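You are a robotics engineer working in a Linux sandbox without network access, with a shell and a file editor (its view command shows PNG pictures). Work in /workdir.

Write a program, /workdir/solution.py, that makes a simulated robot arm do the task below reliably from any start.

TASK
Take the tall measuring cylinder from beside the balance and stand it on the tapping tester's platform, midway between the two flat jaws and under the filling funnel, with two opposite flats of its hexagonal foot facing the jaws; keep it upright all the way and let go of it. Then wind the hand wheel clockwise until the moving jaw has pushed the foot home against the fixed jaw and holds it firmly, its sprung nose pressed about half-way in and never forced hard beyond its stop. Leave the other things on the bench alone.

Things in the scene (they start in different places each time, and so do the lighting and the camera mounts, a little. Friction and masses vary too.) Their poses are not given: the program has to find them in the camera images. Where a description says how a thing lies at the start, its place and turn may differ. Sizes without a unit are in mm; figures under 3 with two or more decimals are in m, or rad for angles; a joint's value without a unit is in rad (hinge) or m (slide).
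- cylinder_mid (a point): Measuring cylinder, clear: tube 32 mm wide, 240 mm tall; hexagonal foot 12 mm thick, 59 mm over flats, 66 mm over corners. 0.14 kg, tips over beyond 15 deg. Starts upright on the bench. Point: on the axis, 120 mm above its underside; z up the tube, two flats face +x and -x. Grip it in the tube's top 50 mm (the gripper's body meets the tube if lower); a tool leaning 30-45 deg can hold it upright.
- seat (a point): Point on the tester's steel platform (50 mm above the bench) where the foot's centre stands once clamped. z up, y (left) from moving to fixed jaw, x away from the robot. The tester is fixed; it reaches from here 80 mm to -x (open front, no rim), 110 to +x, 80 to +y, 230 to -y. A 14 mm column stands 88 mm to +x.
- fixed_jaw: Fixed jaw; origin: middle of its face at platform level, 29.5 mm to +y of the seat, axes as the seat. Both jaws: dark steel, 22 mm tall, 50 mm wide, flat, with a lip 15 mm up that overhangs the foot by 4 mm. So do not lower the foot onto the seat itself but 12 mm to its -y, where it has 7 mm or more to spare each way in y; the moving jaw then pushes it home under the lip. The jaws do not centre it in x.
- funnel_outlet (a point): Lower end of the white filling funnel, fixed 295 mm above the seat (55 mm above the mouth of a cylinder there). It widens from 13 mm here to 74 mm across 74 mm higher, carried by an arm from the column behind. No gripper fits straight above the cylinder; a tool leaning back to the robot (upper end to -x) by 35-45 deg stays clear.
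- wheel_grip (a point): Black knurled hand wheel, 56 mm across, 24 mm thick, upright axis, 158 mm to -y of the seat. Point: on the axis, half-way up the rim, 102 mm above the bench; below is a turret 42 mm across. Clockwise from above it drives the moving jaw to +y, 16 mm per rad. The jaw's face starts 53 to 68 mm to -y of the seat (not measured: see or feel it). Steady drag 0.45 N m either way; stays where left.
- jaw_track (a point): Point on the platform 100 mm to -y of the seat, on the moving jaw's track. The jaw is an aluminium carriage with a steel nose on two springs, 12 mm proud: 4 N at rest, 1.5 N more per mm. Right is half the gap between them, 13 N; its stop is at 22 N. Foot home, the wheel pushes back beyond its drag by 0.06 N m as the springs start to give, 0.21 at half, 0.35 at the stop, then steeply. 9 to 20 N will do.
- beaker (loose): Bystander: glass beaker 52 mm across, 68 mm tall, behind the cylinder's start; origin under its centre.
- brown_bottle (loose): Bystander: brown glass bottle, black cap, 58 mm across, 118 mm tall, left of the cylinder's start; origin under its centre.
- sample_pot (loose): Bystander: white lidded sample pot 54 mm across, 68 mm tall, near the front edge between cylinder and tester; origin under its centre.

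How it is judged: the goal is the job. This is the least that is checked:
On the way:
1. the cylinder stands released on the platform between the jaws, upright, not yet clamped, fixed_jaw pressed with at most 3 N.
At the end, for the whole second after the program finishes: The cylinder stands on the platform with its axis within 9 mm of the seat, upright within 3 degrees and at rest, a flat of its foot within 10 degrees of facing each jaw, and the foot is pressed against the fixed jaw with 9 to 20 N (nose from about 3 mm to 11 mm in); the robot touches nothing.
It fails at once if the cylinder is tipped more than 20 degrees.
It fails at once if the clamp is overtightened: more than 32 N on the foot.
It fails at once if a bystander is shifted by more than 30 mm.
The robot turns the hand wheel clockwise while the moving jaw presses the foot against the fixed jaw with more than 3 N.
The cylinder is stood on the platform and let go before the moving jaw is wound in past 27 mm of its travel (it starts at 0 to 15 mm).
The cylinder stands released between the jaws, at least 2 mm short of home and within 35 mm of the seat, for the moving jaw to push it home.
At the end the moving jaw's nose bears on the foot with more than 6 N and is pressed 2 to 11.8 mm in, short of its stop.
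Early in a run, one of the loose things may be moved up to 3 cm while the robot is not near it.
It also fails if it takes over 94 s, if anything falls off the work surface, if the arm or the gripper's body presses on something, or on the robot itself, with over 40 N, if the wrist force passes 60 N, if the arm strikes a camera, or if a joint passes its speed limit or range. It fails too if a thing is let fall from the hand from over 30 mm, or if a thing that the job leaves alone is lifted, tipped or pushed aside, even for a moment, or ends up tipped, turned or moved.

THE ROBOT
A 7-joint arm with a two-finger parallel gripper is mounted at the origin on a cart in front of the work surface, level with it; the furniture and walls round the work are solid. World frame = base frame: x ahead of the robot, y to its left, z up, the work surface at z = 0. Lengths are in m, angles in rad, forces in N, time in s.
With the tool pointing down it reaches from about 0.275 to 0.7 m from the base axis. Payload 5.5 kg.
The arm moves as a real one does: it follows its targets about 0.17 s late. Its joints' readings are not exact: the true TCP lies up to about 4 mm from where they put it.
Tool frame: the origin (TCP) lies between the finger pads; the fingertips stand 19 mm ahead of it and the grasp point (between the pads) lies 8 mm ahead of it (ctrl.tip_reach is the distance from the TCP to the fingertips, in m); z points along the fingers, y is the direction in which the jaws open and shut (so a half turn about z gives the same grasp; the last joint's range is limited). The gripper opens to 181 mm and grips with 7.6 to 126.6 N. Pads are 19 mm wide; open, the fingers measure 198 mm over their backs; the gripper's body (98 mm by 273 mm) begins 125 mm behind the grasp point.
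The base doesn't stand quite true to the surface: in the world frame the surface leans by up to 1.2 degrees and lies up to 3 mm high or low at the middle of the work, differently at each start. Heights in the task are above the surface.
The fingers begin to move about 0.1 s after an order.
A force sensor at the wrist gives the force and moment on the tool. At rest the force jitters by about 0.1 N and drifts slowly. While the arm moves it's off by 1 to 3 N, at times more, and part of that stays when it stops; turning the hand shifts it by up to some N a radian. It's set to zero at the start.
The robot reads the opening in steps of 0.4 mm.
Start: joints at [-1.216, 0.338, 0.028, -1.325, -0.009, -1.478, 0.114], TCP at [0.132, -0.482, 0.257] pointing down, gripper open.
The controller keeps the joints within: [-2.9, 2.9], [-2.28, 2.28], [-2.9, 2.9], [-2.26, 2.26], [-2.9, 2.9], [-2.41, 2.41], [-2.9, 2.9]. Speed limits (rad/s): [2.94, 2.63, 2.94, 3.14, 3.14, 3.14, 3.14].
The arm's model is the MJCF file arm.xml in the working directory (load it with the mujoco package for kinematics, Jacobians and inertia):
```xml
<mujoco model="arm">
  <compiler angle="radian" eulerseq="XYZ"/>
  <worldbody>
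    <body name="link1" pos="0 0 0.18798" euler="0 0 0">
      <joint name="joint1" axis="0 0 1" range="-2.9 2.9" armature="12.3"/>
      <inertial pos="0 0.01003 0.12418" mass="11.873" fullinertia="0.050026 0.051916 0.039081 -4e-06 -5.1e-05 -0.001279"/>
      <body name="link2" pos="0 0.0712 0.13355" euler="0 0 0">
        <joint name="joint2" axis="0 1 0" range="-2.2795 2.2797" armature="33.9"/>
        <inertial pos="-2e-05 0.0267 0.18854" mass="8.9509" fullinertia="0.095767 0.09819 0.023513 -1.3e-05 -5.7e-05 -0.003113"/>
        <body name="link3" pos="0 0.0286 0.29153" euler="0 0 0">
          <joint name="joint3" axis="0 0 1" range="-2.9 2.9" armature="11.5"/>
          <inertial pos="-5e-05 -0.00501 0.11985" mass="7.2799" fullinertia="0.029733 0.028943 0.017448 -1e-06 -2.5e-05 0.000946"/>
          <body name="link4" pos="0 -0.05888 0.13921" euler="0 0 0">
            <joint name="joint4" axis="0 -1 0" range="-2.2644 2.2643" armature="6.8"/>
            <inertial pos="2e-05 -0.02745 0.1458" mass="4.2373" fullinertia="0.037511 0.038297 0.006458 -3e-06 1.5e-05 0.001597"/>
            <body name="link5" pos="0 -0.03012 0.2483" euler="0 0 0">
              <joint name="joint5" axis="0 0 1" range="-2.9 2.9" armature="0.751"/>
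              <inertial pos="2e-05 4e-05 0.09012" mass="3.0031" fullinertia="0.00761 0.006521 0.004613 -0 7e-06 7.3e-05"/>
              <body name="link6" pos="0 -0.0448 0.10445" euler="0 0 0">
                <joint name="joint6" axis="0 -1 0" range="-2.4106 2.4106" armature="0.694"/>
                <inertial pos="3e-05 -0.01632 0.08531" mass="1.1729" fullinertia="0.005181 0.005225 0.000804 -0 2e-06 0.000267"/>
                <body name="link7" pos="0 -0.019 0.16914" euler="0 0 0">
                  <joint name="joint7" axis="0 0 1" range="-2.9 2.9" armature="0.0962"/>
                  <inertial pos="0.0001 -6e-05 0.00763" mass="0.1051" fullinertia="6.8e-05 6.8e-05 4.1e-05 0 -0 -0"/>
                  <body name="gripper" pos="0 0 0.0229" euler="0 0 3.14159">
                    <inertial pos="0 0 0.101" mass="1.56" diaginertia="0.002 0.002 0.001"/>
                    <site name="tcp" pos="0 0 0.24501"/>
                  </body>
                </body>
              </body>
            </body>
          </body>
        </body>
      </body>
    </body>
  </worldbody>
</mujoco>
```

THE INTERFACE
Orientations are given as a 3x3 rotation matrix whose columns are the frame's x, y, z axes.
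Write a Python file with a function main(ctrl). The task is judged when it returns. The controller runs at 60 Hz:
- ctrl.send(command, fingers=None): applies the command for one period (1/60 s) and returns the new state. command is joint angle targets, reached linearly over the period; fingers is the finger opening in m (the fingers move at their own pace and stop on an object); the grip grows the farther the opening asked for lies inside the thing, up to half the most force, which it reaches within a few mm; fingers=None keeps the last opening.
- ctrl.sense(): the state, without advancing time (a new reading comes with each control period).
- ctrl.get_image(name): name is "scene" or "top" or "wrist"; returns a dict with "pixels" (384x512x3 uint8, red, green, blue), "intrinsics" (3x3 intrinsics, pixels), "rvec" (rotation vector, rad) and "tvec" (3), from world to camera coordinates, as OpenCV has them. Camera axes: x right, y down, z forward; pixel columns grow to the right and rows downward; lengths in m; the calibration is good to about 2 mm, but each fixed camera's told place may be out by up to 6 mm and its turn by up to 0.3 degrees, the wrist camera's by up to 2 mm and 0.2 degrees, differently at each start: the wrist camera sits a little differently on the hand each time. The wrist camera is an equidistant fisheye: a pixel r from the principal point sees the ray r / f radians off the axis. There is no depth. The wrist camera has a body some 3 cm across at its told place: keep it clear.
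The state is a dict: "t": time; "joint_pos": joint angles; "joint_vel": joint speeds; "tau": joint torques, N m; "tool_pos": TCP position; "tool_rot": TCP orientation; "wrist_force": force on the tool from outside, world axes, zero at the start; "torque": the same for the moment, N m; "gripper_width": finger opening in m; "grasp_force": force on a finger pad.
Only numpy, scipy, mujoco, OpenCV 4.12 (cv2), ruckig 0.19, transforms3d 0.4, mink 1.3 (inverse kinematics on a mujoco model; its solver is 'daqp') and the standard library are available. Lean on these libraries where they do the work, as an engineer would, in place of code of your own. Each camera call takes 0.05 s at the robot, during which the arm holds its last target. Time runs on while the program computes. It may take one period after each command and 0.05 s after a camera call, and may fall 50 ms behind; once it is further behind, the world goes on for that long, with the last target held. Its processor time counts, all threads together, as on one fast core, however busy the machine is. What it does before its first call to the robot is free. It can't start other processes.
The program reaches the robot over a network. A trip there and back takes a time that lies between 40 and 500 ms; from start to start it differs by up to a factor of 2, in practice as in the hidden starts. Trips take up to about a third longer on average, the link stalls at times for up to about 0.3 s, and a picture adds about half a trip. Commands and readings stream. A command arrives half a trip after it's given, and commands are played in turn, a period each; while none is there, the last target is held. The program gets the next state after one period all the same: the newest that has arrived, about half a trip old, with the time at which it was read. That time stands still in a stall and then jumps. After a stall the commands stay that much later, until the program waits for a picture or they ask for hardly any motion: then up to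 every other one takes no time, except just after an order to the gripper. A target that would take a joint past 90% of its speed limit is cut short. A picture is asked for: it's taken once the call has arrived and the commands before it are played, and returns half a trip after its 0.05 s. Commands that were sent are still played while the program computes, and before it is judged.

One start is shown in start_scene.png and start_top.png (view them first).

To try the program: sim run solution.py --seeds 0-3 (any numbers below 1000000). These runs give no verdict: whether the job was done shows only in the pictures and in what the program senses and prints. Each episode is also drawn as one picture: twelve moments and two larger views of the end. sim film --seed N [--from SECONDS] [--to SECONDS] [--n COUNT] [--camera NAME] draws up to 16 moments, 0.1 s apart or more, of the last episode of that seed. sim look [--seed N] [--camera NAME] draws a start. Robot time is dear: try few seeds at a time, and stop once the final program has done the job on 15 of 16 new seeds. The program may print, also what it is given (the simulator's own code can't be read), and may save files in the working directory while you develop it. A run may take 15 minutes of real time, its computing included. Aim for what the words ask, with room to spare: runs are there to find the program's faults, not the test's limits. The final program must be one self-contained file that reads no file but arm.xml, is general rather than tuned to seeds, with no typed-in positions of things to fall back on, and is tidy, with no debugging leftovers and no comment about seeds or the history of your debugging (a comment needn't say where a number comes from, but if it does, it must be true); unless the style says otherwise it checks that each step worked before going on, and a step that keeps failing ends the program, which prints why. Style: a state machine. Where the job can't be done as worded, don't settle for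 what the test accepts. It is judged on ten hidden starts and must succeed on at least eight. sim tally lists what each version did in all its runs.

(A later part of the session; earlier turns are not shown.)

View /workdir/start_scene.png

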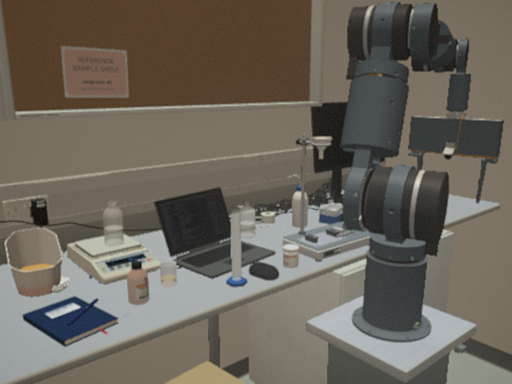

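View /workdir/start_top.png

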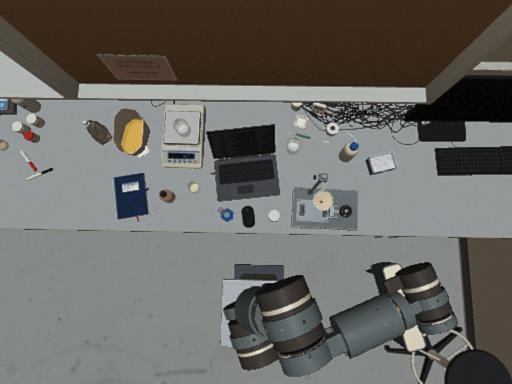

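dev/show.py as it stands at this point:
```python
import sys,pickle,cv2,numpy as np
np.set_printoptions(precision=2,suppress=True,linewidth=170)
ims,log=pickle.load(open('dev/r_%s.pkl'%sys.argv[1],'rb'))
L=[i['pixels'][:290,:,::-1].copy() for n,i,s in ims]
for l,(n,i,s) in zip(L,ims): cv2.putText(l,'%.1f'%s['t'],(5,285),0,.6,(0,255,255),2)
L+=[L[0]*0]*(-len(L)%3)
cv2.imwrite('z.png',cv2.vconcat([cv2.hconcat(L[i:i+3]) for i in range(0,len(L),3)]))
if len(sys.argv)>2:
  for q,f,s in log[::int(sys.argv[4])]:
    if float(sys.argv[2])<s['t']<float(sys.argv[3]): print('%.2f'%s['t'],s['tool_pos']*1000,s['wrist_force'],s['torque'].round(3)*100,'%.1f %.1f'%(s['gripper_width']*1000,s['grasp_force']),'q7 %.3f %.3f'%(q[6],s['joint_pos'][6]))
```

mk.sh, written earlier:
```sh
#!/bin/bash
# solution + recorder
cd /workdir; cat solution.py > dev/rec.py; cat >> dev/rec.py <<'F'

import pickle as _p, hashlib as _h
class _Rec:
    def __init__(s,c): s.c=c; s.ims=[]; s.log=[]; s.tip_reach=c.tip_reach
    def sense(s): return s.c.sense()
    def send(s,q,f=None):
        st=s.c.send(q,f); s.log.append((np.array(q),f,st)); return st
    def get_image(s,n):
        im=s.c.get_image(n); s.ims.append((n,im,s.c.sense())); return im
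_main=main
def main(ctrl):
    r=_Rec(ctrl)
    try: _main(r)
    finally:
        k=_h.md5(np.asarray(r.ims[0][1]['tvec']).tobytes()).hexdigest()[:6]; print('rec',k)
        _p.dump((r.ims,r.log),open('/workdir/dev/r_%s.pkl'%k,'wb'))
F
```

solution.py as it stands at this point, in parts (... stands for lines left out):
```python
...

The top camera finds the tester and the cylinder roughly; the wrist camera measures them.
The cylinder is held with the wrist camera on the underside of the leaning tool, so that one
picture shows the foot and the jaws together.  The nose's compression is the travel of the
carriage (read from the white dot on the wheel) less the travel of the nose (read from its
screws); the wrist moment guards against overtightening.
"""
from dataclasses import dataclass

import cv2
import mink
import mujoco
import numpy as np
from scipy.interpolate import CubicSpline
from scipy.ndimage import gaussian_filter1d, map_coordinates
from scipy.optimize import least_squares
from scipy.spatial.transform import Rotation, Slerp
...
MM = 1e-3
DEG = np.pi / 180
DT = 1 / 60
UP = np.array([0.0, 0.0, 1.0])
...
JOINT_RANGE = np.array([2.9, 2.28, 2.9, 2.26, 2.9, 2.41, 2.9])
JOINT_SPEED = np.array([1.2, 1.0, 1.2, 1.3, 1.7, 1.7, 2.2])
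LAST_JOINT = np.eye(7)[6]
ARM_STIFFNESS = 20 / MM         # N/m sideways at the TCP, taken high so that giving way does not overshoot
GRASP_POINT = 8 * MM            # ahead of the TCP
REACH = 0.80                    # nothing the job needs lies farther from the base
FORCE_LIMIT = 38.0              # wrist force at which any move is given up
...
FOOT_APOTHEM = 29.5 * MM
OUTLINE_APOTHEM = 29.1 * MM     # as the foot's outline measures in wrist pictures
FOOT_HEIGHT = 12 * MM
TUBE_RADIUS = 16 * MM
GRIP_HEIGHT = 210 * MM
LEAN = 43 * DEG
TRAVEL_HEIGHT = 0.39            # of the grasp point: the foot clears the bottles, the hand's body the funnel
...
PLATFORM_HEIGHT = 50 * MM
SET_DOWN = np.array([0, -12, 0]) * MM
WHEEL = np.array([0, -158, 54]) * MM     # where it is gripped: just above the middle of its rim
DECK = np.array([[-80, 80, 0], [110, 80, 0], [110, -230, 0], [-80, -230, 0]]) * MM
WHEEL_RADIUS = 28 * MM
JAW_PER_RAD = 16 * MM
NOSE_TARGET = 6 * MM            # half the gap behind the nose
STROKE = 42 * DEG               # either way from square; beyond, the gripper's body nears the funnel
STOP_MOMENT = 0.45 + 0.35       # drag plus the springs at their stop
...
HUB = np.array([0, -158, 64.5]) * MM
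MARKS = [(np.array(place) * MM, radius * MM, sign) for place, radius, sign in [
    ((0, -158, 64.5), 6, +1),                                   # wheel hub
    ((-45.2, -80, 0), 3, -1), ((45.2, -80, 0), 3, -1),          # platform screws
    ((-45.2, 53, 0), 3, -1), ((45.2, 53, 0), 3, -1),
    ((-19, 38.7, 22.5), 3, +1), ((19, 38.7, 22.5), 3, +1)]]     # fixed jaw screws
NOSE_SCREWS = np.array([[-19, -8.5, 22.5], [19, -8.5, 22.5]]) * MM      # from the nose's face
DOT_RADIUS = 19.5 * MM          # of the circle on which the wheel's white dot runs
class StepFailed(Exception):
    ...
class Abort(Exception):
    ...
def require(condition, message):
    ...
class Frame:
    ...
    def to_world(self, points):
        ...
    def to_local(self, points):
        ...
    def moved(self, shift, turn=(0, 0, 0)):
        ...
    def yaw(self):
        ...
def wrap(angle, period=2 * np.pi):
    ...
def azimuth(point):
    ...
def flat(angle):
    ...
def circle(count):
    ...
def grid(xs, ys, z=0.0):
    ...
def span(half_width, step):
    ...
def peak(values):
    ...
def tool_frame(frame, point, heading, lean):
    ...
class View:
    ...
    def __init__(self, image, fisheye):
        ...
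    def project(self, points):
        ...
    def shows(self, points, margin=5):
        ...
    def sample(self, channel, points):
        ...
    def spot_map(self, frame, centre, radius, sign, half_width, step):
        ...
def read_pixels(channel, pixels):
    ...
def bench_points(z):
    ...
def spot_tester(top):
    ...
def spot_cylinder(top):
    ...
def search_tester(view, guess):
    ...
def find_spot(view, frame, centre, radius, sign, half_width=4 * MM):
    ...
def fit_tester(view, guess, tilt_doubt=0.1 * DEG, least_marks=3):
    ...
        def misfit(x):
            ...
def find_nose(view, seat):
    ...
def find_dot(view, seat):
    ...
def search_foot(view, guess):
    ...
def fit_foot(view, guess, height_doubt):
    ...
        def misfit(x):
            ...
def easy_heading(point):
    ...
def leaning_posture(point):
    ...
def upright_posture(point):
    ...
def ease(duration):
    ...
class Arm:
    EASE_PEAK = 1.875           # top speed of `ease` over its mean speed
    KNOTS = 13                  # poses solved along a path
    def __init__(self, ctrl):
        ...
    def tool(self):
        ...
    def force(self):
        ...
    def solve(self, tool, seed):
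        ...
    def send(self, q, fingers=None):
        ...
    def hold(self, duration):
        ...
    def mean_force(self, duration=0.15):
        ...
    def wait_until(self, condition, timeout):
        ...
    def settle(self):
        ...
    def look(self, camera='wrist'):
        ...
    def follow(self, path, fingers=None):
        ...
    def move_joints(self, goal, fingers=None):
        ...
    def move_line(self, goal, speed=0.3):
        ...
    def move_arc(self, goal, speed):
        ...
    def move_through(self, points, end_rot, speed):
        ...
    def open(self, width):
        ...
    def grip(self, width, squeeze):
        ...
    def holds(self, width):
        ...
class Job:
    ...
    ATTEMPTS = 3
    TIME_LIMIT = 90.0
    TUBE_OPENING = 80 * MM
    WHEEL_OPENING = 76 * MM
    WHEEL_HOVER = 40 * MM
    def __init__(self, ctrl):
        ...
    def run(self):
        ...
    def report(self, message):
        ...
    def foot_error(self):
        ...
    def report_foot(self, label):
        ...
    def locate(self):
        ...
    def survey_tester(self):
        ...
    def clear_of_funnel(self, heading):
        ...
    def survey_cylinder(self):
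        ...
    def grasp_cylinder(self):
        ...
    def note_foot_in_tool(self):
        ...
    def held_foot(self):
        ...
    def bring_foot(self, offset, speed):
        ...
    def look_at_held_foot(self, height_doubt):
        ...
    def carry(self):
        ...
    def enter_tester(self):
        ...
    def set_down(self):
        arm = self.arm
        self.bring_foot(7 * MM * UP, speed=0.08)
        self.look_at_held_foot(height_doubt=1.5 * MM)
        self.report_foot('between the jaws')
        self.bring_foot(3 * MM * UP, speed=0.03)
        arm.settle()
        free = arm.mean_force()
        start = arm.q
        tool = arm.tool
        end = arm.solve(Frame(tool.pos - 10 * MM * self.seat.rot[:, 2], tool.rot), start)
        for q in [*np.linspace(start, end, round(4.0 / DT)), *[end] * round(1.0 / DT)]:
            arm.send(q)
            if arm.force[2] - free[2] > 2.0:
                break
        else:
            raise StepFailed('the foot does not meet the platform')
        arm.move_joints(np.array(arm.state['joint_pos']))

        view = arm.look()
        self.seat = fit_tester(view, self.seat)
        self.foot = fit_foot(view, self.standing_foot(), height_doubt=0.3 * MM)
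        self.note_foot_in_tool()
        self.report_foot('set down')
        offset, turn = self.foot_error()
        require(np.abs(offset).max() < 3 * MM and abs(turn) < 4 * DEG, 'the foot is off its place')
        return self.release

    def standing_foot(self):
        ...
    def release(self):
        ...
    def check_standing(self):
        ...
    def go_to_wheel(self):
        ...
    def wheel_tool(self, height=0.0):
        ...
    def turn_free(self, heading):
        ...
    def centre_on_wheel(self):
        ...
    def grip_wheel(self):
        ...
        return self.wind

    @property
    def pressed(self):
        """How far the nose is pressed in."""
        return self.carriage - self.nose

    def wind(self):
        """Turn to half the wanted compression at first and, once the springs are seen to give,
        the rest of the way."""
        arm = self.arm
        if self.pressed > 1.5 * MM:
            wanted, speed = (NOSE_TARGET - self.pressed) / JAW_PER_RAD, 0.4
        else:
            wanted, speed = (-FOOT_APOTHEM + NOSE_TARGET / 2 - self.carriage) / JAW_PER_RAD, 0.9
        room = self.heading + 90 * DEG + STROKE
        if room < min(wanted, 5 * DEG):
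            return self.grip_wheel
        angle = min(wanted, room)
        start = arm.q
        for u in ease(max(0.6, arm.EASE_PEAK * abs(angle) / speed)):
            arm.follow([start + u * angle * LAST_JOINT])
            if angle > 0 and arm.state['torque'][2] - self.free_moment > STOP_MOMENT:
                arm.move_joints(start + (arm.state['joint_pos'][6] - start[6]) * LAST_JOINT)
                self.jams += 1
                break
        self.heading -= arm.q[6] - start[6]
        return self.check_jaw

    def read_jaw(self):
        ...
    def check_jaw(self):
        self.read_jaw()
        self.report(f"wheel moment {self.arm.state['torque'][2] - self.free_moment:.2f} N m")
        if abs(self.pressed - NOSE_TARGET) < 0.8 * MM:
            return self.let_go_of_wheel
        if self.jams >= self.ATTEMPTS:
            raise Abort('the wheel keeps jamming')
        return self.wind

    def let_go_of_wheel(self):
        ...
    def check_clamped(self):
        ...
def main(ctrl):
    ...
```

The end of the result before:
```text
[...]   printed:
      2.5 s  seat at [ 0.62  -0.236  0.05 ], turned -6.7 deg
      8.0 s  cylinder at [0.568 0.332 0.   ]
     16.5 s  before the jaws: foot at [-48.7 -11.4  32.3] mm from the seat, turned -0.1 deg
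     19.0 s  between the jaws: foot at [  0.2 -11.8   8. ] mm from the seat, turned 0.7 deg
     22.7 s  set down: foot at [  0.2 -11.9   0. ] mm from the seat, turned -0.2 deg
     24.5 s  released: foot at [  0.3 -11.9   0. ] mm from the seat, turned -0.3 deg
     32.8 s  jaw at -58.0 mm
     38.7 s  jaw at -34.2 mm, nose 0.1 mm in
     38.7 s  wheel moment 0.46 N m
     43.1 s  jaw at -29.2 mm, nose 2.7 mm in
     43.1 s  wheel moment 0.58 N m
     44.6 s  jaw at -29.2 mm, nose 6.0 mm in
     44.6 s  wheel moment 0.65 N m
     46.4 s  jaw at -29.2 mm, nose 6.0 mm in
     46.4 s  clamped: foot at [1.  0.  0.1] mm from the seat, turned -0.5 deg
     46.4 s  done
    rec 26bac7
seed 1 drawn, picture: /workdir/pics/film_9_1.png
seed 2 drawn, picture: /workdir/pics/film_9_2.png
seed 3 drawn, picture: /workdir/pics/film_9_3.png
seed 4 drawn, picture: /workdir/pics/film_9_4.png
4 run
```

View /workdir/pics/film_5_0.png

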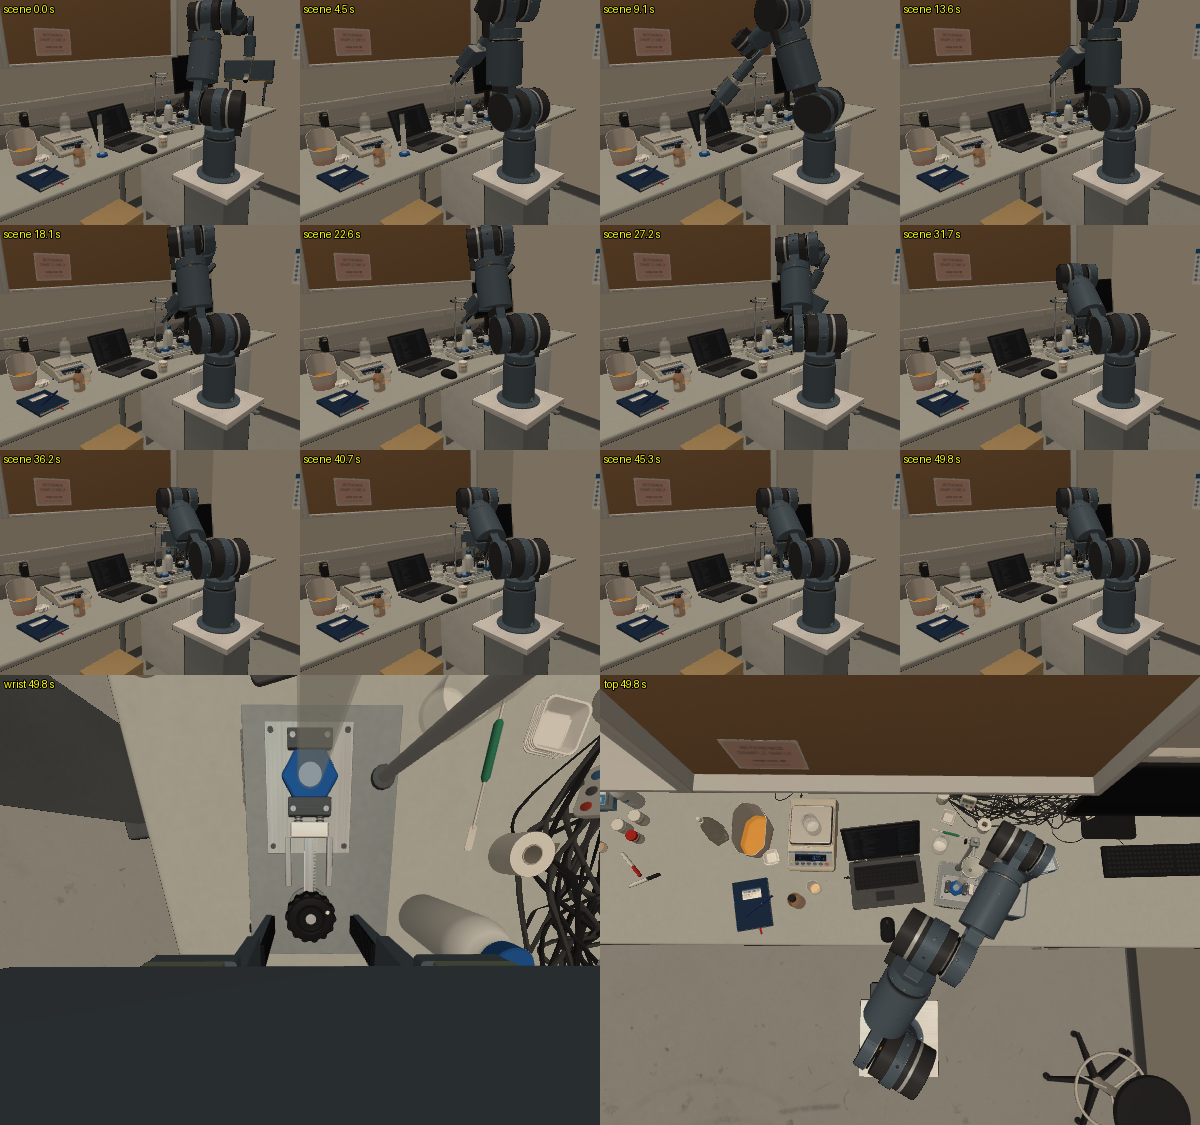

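```bash
cd /workdir; python dev/show.py d6eeaf 46.8 50.7 3
```

View /workdir/z.png

```text
46.84 [ 489.16 -406.47  107.06] [-0.31 -0.41  0.12] [ 0.6  5.1 -0.1] 76.1 0.0 q7 -2.816 -2.804
46.89 [ 489.16 -406.47  107.07] [ 0.11 -0.32  0.19] [0.6 5.9 0.4] 76.1 0.0 q7 -2.816 -2.809
46.94 [ 489.03 -406.38  107.06] [-0.12 -0.29  0.03] [1.7 5.3 0.3] 76.1 0.0 q7 -2.816 -2.812
47.00 [ 488.9  -406.28  107.06] [-0.11 -0.18  0.15] [ 0.6  4.5 -0.1] 76.1 0.0 q7 -2.816 -2.813
47.05 [ 488.9  -406.28  107.06] [-0.09 -0.36  0.21] [1.3 5.1 0.7] 76.1 0.0 q7 -2.816 -2.814
47.09 [ 488.89 -406.3   107.06] [ 0.15 -0.14  0.14] [2.8 2.3 0.2] 76.1 0.0 q7 -2.816 -2.815
47.14 [ 488.78 -406.42  107.06] [ 0.13 -0.42  0.16] [0.8 4.8 0.2] 76.1 0.0 q7 -2.816 -2.815
47.20 [ 488.68 -406.54  107.06] [ 0.11 -0.31 -0.07] [0.4 4.7 0. ] 76.1 0.0 q7 -2.816 -2.815
47.25 [ 488.63 -406.6   107.06] [-0.15 -0.41  0.14] [ 0.1  5.6 -1.1] 76.1 0.0 q7 -2.816 -2.815
47.30 [ 488.62 -406.63  107.06] [-0.07 -0.4  -0.06] [0.1 4.6 0.2] 76.1 0.0 q7 -2.816 -2.815
47.34 [ 488.62 -406.63  107.06] [ 0.   -0.5  -0.05] [1.3 4.7 1.2] 76.1 0.0 q7 -2.816 -2.815
47.39 [ 488.62 -406.63  107.06] [-0.04 -0.42 -0.13] [0.7 4.7 0.4] 74.2 0.0 q7 -2.816 -2.815
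47.44 [ 488.62 -406.62  107.06] [ 0.02 -0.5  -0.11] [ 0.4  4.5 -0.1] 67.1 0.0 q7 -2.816 -2.816
47.49 [ 488.61 -406.62  107.06] [-0.07 -0.44  0.01] [ 1.1  4.  -0.2] 57.8 0.0 q7 -2.816 -2.816
47.54 [ 488.49 -406.71  107.06] [-4.61 -3.29 -0.19] [-87.3 144.    5.2] 55.5 63.2 q7 -2.816 -2.816
47.59 [ 488.48 -406.73  107.06] [-3.66 -1.93 -0.05] [-41.3 102.8   9.1] 55.5 63.3 q7 -2.816 -2.816
47.64 [ 488.48 -406.73  107.06] [-3.6  -2.02 -0.  ] [-46.  106.1   8.3] 55.5 63.3 q7 -2.816 -2.816
47.69 [ 488.48 -406.72  107.06] [-3.8  -2.13  0.11] [-48.  107.4   8.9] 55.5 63.3 q7 -2.816 -2.816
47.75 [ 488.48 -406.72  107.06] [-3.76 -2.04  0.03] [-46.7 106.3   9. ] 55.5 63.3 q7 -2.816 -2.816
47.79 [ 488.48 -406.73  107.06] [-3.8  -2.04 -0.06] [-46.8 107.    8.8] 55.5 63.3 q7 -2.816 -2.816
47.84 [ 488.48 -406.72  107.06] [-3.71 -2.2  -0.18] [-47.5 107.9   8.8] 55.5 63.3 q7 -2.816 -2.816
47.89 [ 488.48 -406.73  107.06] [-3.67 -1.94 -0.01] [-47.5 107.6   8.9] 55.5 63.3 q7 -2.816 -2.816
47.94 [ 488.48 -406.73  107.06] [-3.82 -1.91  0.02] [-46.5 107.9   8.5] 55.5 63.3 q7 -2.816 -2.816
47.99 [ 488.48 -406.72  107.06] [-3.77 -2.02 -0.16] [-46.7 107.5   8.4] 55.5 63.3 q7 -2.816 -2.816
48.04 [ 488.48 -406.72  107.06] [-3.83 -2.15  0.01] [-46.2 107.    8.7] 55.5 63.3 q7 -2.814 -2.816
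48.09 [ 488.48 -406.72  107.06] [-3.67 -2.09 -0.14] [-47.2 107.6   8.9] 55.5 63.3 q7 -2.809 -2.816
48.14 [ 488.48 -406.72  107.06] [-3.74 -2.02  0.06] [-46.3 107.7   8. ] 55.5 63.3 q7 -2.802 -2.816
48.20 [ 488.48 -406.73  107.06] [-3.68 -2.02 -0.03] [-47.1 106.6   9.1] 55.5 63.3 q7 -2.791 -2.816
48.24 [ 488.48 -406.73  107.06] [-3.78 -2.08 -0.07] [-47.6 107.1   8.8] 55.5 63.3 q7 -2.779 -2.816
48.29 [ 488.48 -406.72  107.06] [-4.06 -2.12  0.01] [-54.9 113.8  80.8] 55.5 63.3 q7 -2.766 -2.813
48.34 [ 488.49 -406.72  107.06] [-3.83 -1.69  0.06] [-48.6 105.4  60.4] 55.5 63.3 q7 -2.766 -2.805
48.39 [ 488.5  -406.72  107.06] [-3.33 -1.41 -0.11] [-40.2  93.5  61.8] 55.5 63.3 q7 -2.767 -2.795
48.45 [ 488.5  -406.71  107.06] [-3.07 -1.1  -0.02] [-36.   85.7  57.4] 55.5 63.3 q7 -2.771 -2.783
48.49 [ 488.51 -406.71  107.06] [-2.7  -1.22  0.09] [-32.4  81.5  58.7] 55.5 63.3 q7 -2.776 -2.777
48.55 [ 488.51 -406.71  107.06] [-2.68 -1.11  0.15] [-30.7  78.5  59.7] 55.5 63.3 q7 -2.782 -2.773
48.60 [ 488.51 -406.71  107.06] [-2.78 -1.14  0.2 ] [-30.7  77.9  59.1] 55.5 63.3 q7 -2.789 -2.772
48.64 [ 488.51 -406.71  107.06] [-2.91 -1.24  0.11] [-30.8  76.3  60.1] 55.5 63.3 q7 -2.797 -2.772
48.69 [ 488.51 -406.71  107.06] [-2.72 -1.17  0.17] [-29.4  77.6  38. ] 55.5 63.3 q7 -2.803 -2.773
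48.74 [ 488.51 -406.71  107.06] [-2.79 -1.2   0.08] [-22.8  73.8 -29.5] 55.5 63.3 q7 -2.808 -2.777
48.79 [ 488.5  -406.71  107.06] [-2.9  -1.12  0.09] [-28.9  82.4 -24.4] 55.5 63.3 q7 -2.811 -2.784
48.84 [ 488.5  -406.71  107.05] [-2.87 -1.4   0.16] [-30.8  85.7 -29.1] 55.5 63.3 q7 -2.813 -2.791
48.90 [ 488.52 -406.74  107.09] [-6.15  0.44 -4.2 ] [ 16.5 175.1 -27. ] 55.5 63.3 q7 -2.813 -2.799
48.95 [ 488.53 -406.75  107.11] [-7.76  1.08 -6.68] [ 38.8 222.6 -25.8] 55.5 63.3 q7 -2.813 -2.803
48.99 [ 488.52 -406.75  107.11] [-7.68  0.81 -6.52] [ 38.5 224.3 -26.6] 55.5 63.3 q7 -2.813 -2.806
49.04 [ 488.52 -406.75  107.11] [-7.88  1.15 -6.5 ] [ 37.4 226.  -26.9] 55.5 63.3 q7 -2.813 -2.808
49.09 [ 488.52 -406.75  107.11] [-7.96  0.9  -6.46] [ 36.6 226.6 -27. ] 55.5 63.3 q7 -2.813 -2.809
49.14 [ 488.52 -406.75  107.11] [-7.79  0.97 -6.24] [ 36.3 227.6 -26.8] 55.5 63.3 q7 -2.813 -2.810
49.19 [ 488.52 -406.75  107.11] [-7.69  1.07 -6.28] [ 36.7 227.7 -27.2] 55.5 63.3 q7 -2.813 -2.811
49.24 [ 488.52 -406.75  107.11] [-7.79  0.98 -6.28] [ 35.9 227.8 -27.9] 55.5 63.3 q7 -2.813 -2.811
49.30 [ 488.52 -406.75  107.11] [-7.86  0.92 -6.28] [ 35.5 227.8 -27.1] 55.5 63.3 q7 -2.813 -2.811
49.48 [ 488.52 -406.75  107.11] [-7.9   1.08 -6.3 ] [ 35.6 227.8 -27.3] 55.5 63.3 q7 -2.813 -2.811
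49.52 [ 488.52 -406.75  107.11] [-8.13  1.09 -6.44] [ 35.8 227.4 -27.6] 55.5 63.3 q7 -2.812 -2.811
49.58 [ 488.52 -406.75  107.11] [-7.87  0.89 -6.28] [ 36.3 226.7 -28.3] 55.5 63.3 q7 -2.808 -2.811
49.62 [ 488.52 -406.75  107.11] [-7.89  0.92 -6.43] [ 35.6 228.3 -28. ] 55.5 63.3 q7 -2.803 -2.811
49.67 [ 488.52 -406.75  107.11] [-7.76  1.01 -6.26] [ 36.3 228.1 -28. ] 55.5 63.3 q7 -2.796 -2.811
49.73 [ 488.52 -406.75  107.11] [-7.83  0.95 -6.39] [ 35.9 227.4 -27.8] 55.5 63.3 q7 -2.787 -2.811
49.77 [ 488.53 -406.75  107.11] [-8.    0.96 -6.29] [ 34.4 228.5  -6.1] 55.5 63.3 q7 -2.778 -2.810
49.83 [ 488.53 -406.75  107.11] [-8.06  0.57 -6.33] [ 26.1 233.4  72. ] 55.5 63.3 q7 -2.769 -2.808
49.88 [ 488.53 -406.75  107.11] [-8.21  0.72 -6.33] [ 32.4 226.2  62.1] 55.5 63.3 q7 -2.762 -2.801
49.92 [ 488.54 -406.74  107.11] [-7.84  0.79 -6.32] [ 35.  220.8  63.1] 55.5 63.3 q7 -2.758 -2.793
49.98 [ 488.54 -406.74  107.11] [-7.43  0.87 -6.55] [ 38.9 214.8  63.8] 55.5 63.3 q7 -2.755 -2.786
50.02 [ 488.55 -406.73  107.11] [-7.58  1.4  -6.28] [ 42.5 208.4  63.4] 55.5 63.3 q7 -2.754 -2.778
50.08 [ 488.55 -406.73  107.11] [-7.2   1.36 -6.15] [ 45.6 202.9  62.5] 55.5 63.3 q7 -2.754 -2.771
50.12 [ 488.55 -406.73  107.11] [-7.18  1.35 -6.17] [ 48.5 199.4  62.4] 55.5 63.3 q7 -2.754 -2.767
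50.18 [ 488.56 -406.73  107.11] [-6.71  1.68 -6.18] [ 48.6 196.7  63.4] 55.5 63.3 q7 -2.754 -2.763
50.23 [ 488.56 -406.73  107.11] [-6.86  1.64 -6.09] [ 50.3 195.5  64.4] 55.5 63.3 q7 -2.754 -2.762
50.27 [ 488.56 -406.73  107.11] [-6.78  1.61 -6.15] [ 50.3 194.9  64.2] 55.5 63.3 q7 -2.754 -2.761
50.33 [ 488.56 -406.73  107.11] [-6.87  1.57 -6.17] [ 50.9 193.7  64.6] 55.5 63.3 q7 -2.754 -2.760
50.38 [ 488.56 -406.73  107.11] [-6.69  1.61 -6.46] [ 51.  193.9  64.7] 55.5 63.3 q7 -2.754 -2.760
50.42 [ 488.56 -406.73  107.11] [-6.64  1.75 -6.18] [ 51.5 194.1  64.5] 55.5 63.3 q7 -2.754 -2.760
50.61 [ 488.56 -406.73  107.11] [-6.76  1.7  -6.19] [ 51.5 193.7  64.7] 55.5 63.3 q7 -2.754 -2.760
50.66 [ 488.56 -406.73  107.11] [-6.71  1.79 -6.35] [ 52.1 193.7  64.4] 55.5 63.3 q7 -2.754 -2.760
```

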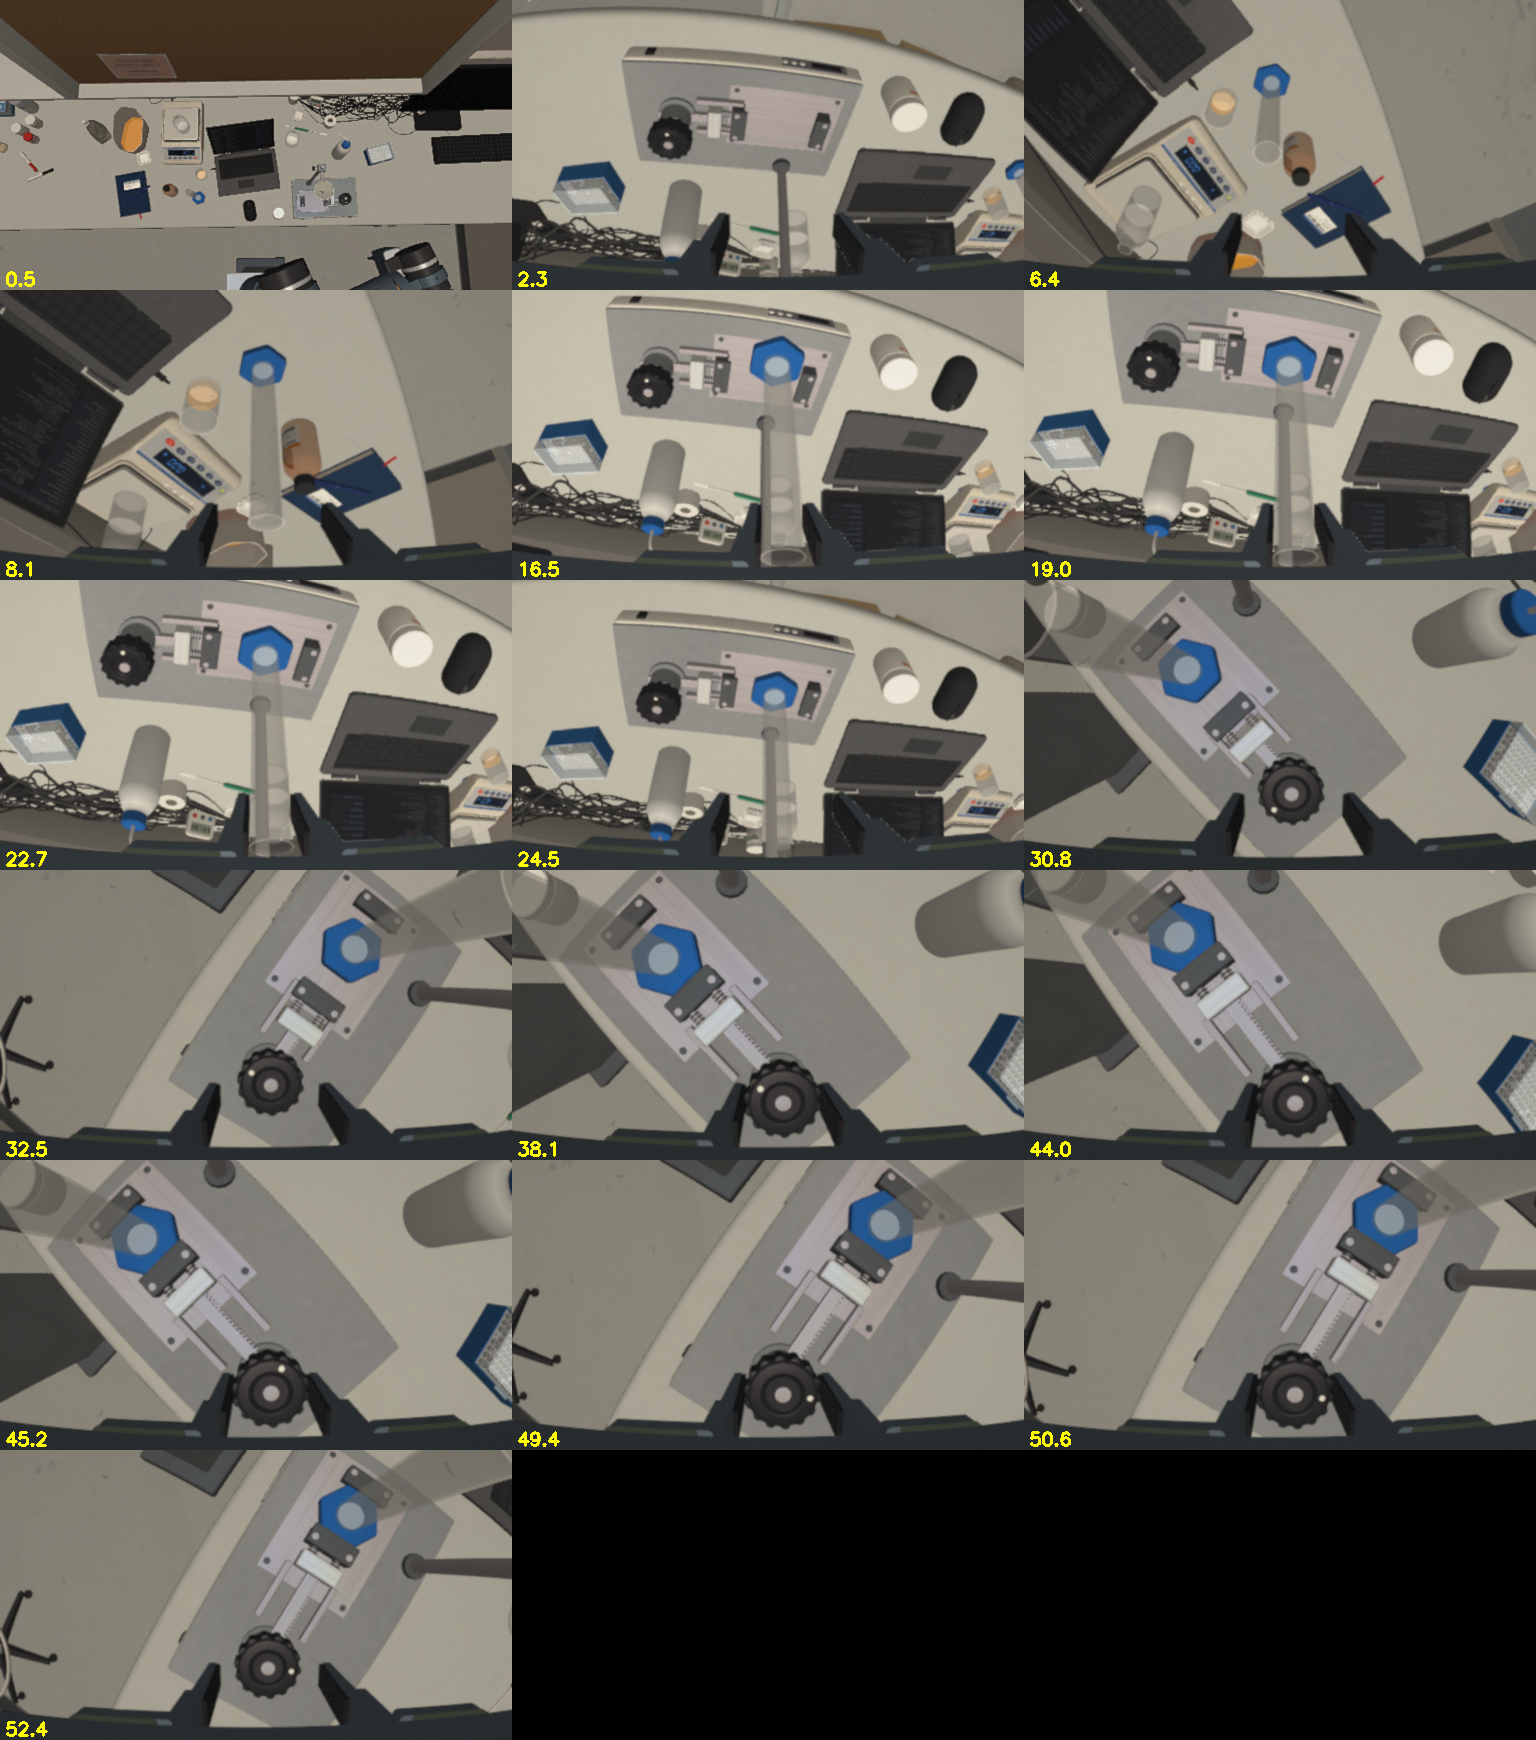

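```bash
cd /workdir; python - <<'E'
s=open('solution.py').read()
def rep(a,b):
    global s
    assert s.count(a)==1,a
    s=s.replace(a,b)
rep('''        start = arm.q
        for u in ease(max(0.6''','''        start = arm.q
        moments = deque([0.0] * 7, maxlen=7)        # the median passes over the jolt of starting
        for u in ease(max(0.6''')
rep("            if angle > 0 and arm.state['torque'][2] - self.free_moment > STOP_MOMENT:\n","            moments.append(self.wheel_moment)\n            if angle > 0 and np.median(moments) > STOP_MOMENT:\n")
rep("{self.arm.state['torque'][2] - self.free_moment:.2f} N m\")","{self.wheel_moment:.2f} N m\")")
rep('self.report(f"wheel moment {self.wheel_moment:.2f} N m")',"self.report(f'wheel moment {self.wheel_moment:.2f} N m')")
rep("    def wind(self):",'''    @property
    def wheel_moment(self):
        """How hard the gripped wheel resists being turned clockwise."""
        return self.arm.state['torque'][2] - self.free_moment

    def wind(self):''')
rep("from dataclasses","from collections import deque\nfrom dataclasses")
open('solution.py','w').write(s)
E
dev/mk.sh; for s in 20 25 35 38 53; do sim run dev/rec.py --seeds $s | grep -v -e drawn -e printed -e '^1 run'; done
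```

```text
seed 20: ran (52.13 s, 0.38 s of it while the program computed)
  peaks (forces smoothed over 0.04 s; joint_speed as a share of its limit): {'wrist_N': 21.37, 'joint_speed': 0.69}
      2.5 s  seat at [ 0.48  -0.343  0.052], turned 0.2 deg
      7.9 s  cylinder at [ 0.494  0.172 -0.002]
     16.3 s  before the jaws: foot at [-48.7 -12.1  33.4] mm from the seat, turned -0.5 deg
     18.8 s  between the jaws: foot at [ -0.2 -11.9   7.2] mm from the seat, turned -0.1 deg
     22.2 s  set down: foot at [  0.9 -11.9   0.1] mm from the seat, turned -0.1 deg
     24.1 s  released: foot at [  0.8 -11.9   0. ] mm from the seat, turned -0.1 deg
     32.6 s  jaw at -61.2 mm
     38.3 s  jaw at -41.2 mm, nose 0.1 mm in
     38.3 s  wheel moment 0.53 N m
     47.4 s  jaw at -29.5 mm, nose 2.9 mm in
     47.4 s  wheel moment 0.63 N m
     48.9 s  jaw at -29.2 mm, nose 5.6 mm in
     48.9 s  wheel moment 0.70 N m
     50.7 s  jaw at -29.2 mm, nose 5.7 mm in
     50.7 s  clamped: foot at [1.3 0.3 0.2] mm from the seat, turned 0.7 deg
     50.7 s  done
    rec 74f2d9
seed 25: ran (47.41 s, 0.25 s of it while the program computed)
  peaks (forces smoothed over 0.04 s; joint_speed as a share of its limit): {'wrist_N': 13.7, 'joint_speed': 0.69}
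      2.4 s  seat at [ 0.502 -0.303  0.052], turned -2.0 deg
      7.3 s  cylinder at [0.484 0.106 0.   ]
     15.1 s  before the jaws: foot at [-50.  -12.9  34.4] mm from the seat, turned -0.4 deg
     17.6 s  between the jaws: foot at [  0.3 -11.6   7. ] mm from the seat, turned 0.5 deg
     21.8 s  set down: foot at [ -0.  -11.9   0. ] mm from the seat, turned 0.0 deg
     23.6 s  released: foot at [ -0.  -12.2  -0. ] mm from the seat, turned -0.1 deg
     31.6 s  jaw at -62.5 mm
     37.3 s  jaw at -40.8 mm, nose 0.3 mm in
     37.3 s  wheel moment 0.42 N m
     42.8 s  jaw at -29.5 mm, nose 3.3 mm in
     42.8 s  wheel moment 0.58 N m
     44.1 s  jaw at -29.2 mm, nose 6.0 mm in
     44.1 s  wheel moment 0.63 N m
     46.0 s  jaw at -29.0 mm, nose 5.6 mm in
     46.0 s  clamped: foot at [1.1 0.  0.2] mm from the seat, turned -0.6 deg
     46.0 s  done
    rec 6ff3f7
seed 35: ran (45.0 s, 0.27 s of it while the program computed)
  peaks (forces smoothed over 0.04 s; joint_speed as a share of its limit): {'wrist_N': 9.69, 'joint_speed': 0.69}
      2.4 s  seat at [ 0.521 -0.286  0.047], turned 7.0 deg
      6.8 s  cylinder at [0.447 0.087 0.002]
     14.4 s  before the jaws: foot at [-48.8 -12.2  33.9] mm from the seat, turned -0.2 deg
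     16.9 s  between the jaws: foot at [ -0.4 -11.9   7.3] mm from the seat, turned 0.3 deg
     20.2 s  set down: foot at [  0.7 -12.1   0.1] mm from the seat, turned -0.3 deg
     21.9 s  released: foot at [  0.6 -12.1   0. ] mm from the seat, turned -0.2 deg
     30.1 s  jaw at -58.2 mm
     35.5 s  jaw at -38.2 mm, nose 0.4 mm in
     35.5 s  wheel moment 0.47 N m
     40.2 s  jaw at -29.0 mm, nose 2.6 mm in
     40.2 s  wheel moment 0.56 N m
     41.8 s  jaw at -29.0 mm, nose 6.1 mm in
     41.8 s  wheel moment 0.64 N m
     43.6 s  jaw at -29.0 mm, nose 5.9 mm in
     43.6 s  clamped: foot at [1.4 0.1 0.2] mm from the seat, turned 0.2 deg
     43.6 s  done
    rec 8ba202
seed 38: ran (46.69 s, 0.33 s of it while the program computed)
  peaks (forces smoothed over 0.04 s; joint_speed as a share of its limit): {'wrist_N': 19.29, 'joint_speed': 0.69}
      2.4 s  seat at [ 0.591 -0.226  0.054], turned 0.7 deg
      7.4 s  cylinder at [ 0.485  0.144 -0.003]
     15.1 s  before the jaws: foot at [-50.2 -12.   34.5] mm from the seat, turned 0.1 deg
     17.6 s  between the jaws: foot at [  0.1 -12.9   7.1] mm from the seat, turned -0.3 deg
     22.0 s  set down: foot at [  0.2 -10.8  -0.1] mm from the seat, turned -0.1 deg
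     23.8 s  released: foot at [  0.2 -10.8  -0.1] mm from the seat, turned 0.6 deg
     31.8 s  jaw at -55.2 mm
     37.6 s  jaw at -31.5 mm, nose -0.0 mm in
     37.6 s  wheel moment 0.47 N m
     41.8 s  jaw at -28.8 mm, nose 2.3 mm in
     41.8 s  wheel moment 0.61 N m
     43.4 s  jaw at -28.8 mm, nose 5.9 mm in
     43.4 s  wheel moment 0.69 N m
     45.2 s  jaw at -28.5 mm, nose 5.6 mm in
     45.2 s  clamped: foot at [0.5 0.3 0.2] mm from the seat, turned 0.3 deg
     45.2 s  done
    rec d1ad77
seed 53: ran (50.56 s, 0.37 s of it while the program computed)
  peaks (forces smoothed over 0.04 s; joint_speed as a share of its limit): {'wrist_N': 15.23, 'joint_speed': 0.69}
      2.4 s  seat at [ 0.496 -0.317  0.051], turned 6.1 deg
     10.3 s  cylinder at [ 0.564  0.367 -0.   ]
     19.5 s  before the jaws: foot at [-48.9 -11.9  34.4] mm from the seat, turned -0.2 deg
     21.9 s  between the jaws: foot at [ -0.1 -12.    6.8] mm from the seat, turned 0.4 deg
     25.2 s  set down: foot at [  0.6 -11.9   0.1] mm from the seat, turned -0.5 deg
     26.9 s  released: foot at [  0.8 -11.7   0. ] mm from the seat, turned -0.6 deg
     35.2 s  jaw at -62.8 mm
     40.4 s  jaw at -43.2 mm, nose 0.3 mm in
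     40.4 s  wheel moment 0.36 N m
     45.7 s  jaw at -29.2 mm, nose 3.1 mm in
     45.7 s  wheel moment 0.49 N m
     47.1 s  jaw at -29.0 mm, nose 5.6 mm in
     47.1 s  wheel moment 0.55 N m
     49.1 s  jaw at -29.0 mm, nose 5.8 mm in
     49.1 s  clamped: foot at [1.1 0.3 0.2] mm from the seat, turned 1.2 deg
     49.1 s  done
    rec 5ae1b5
```

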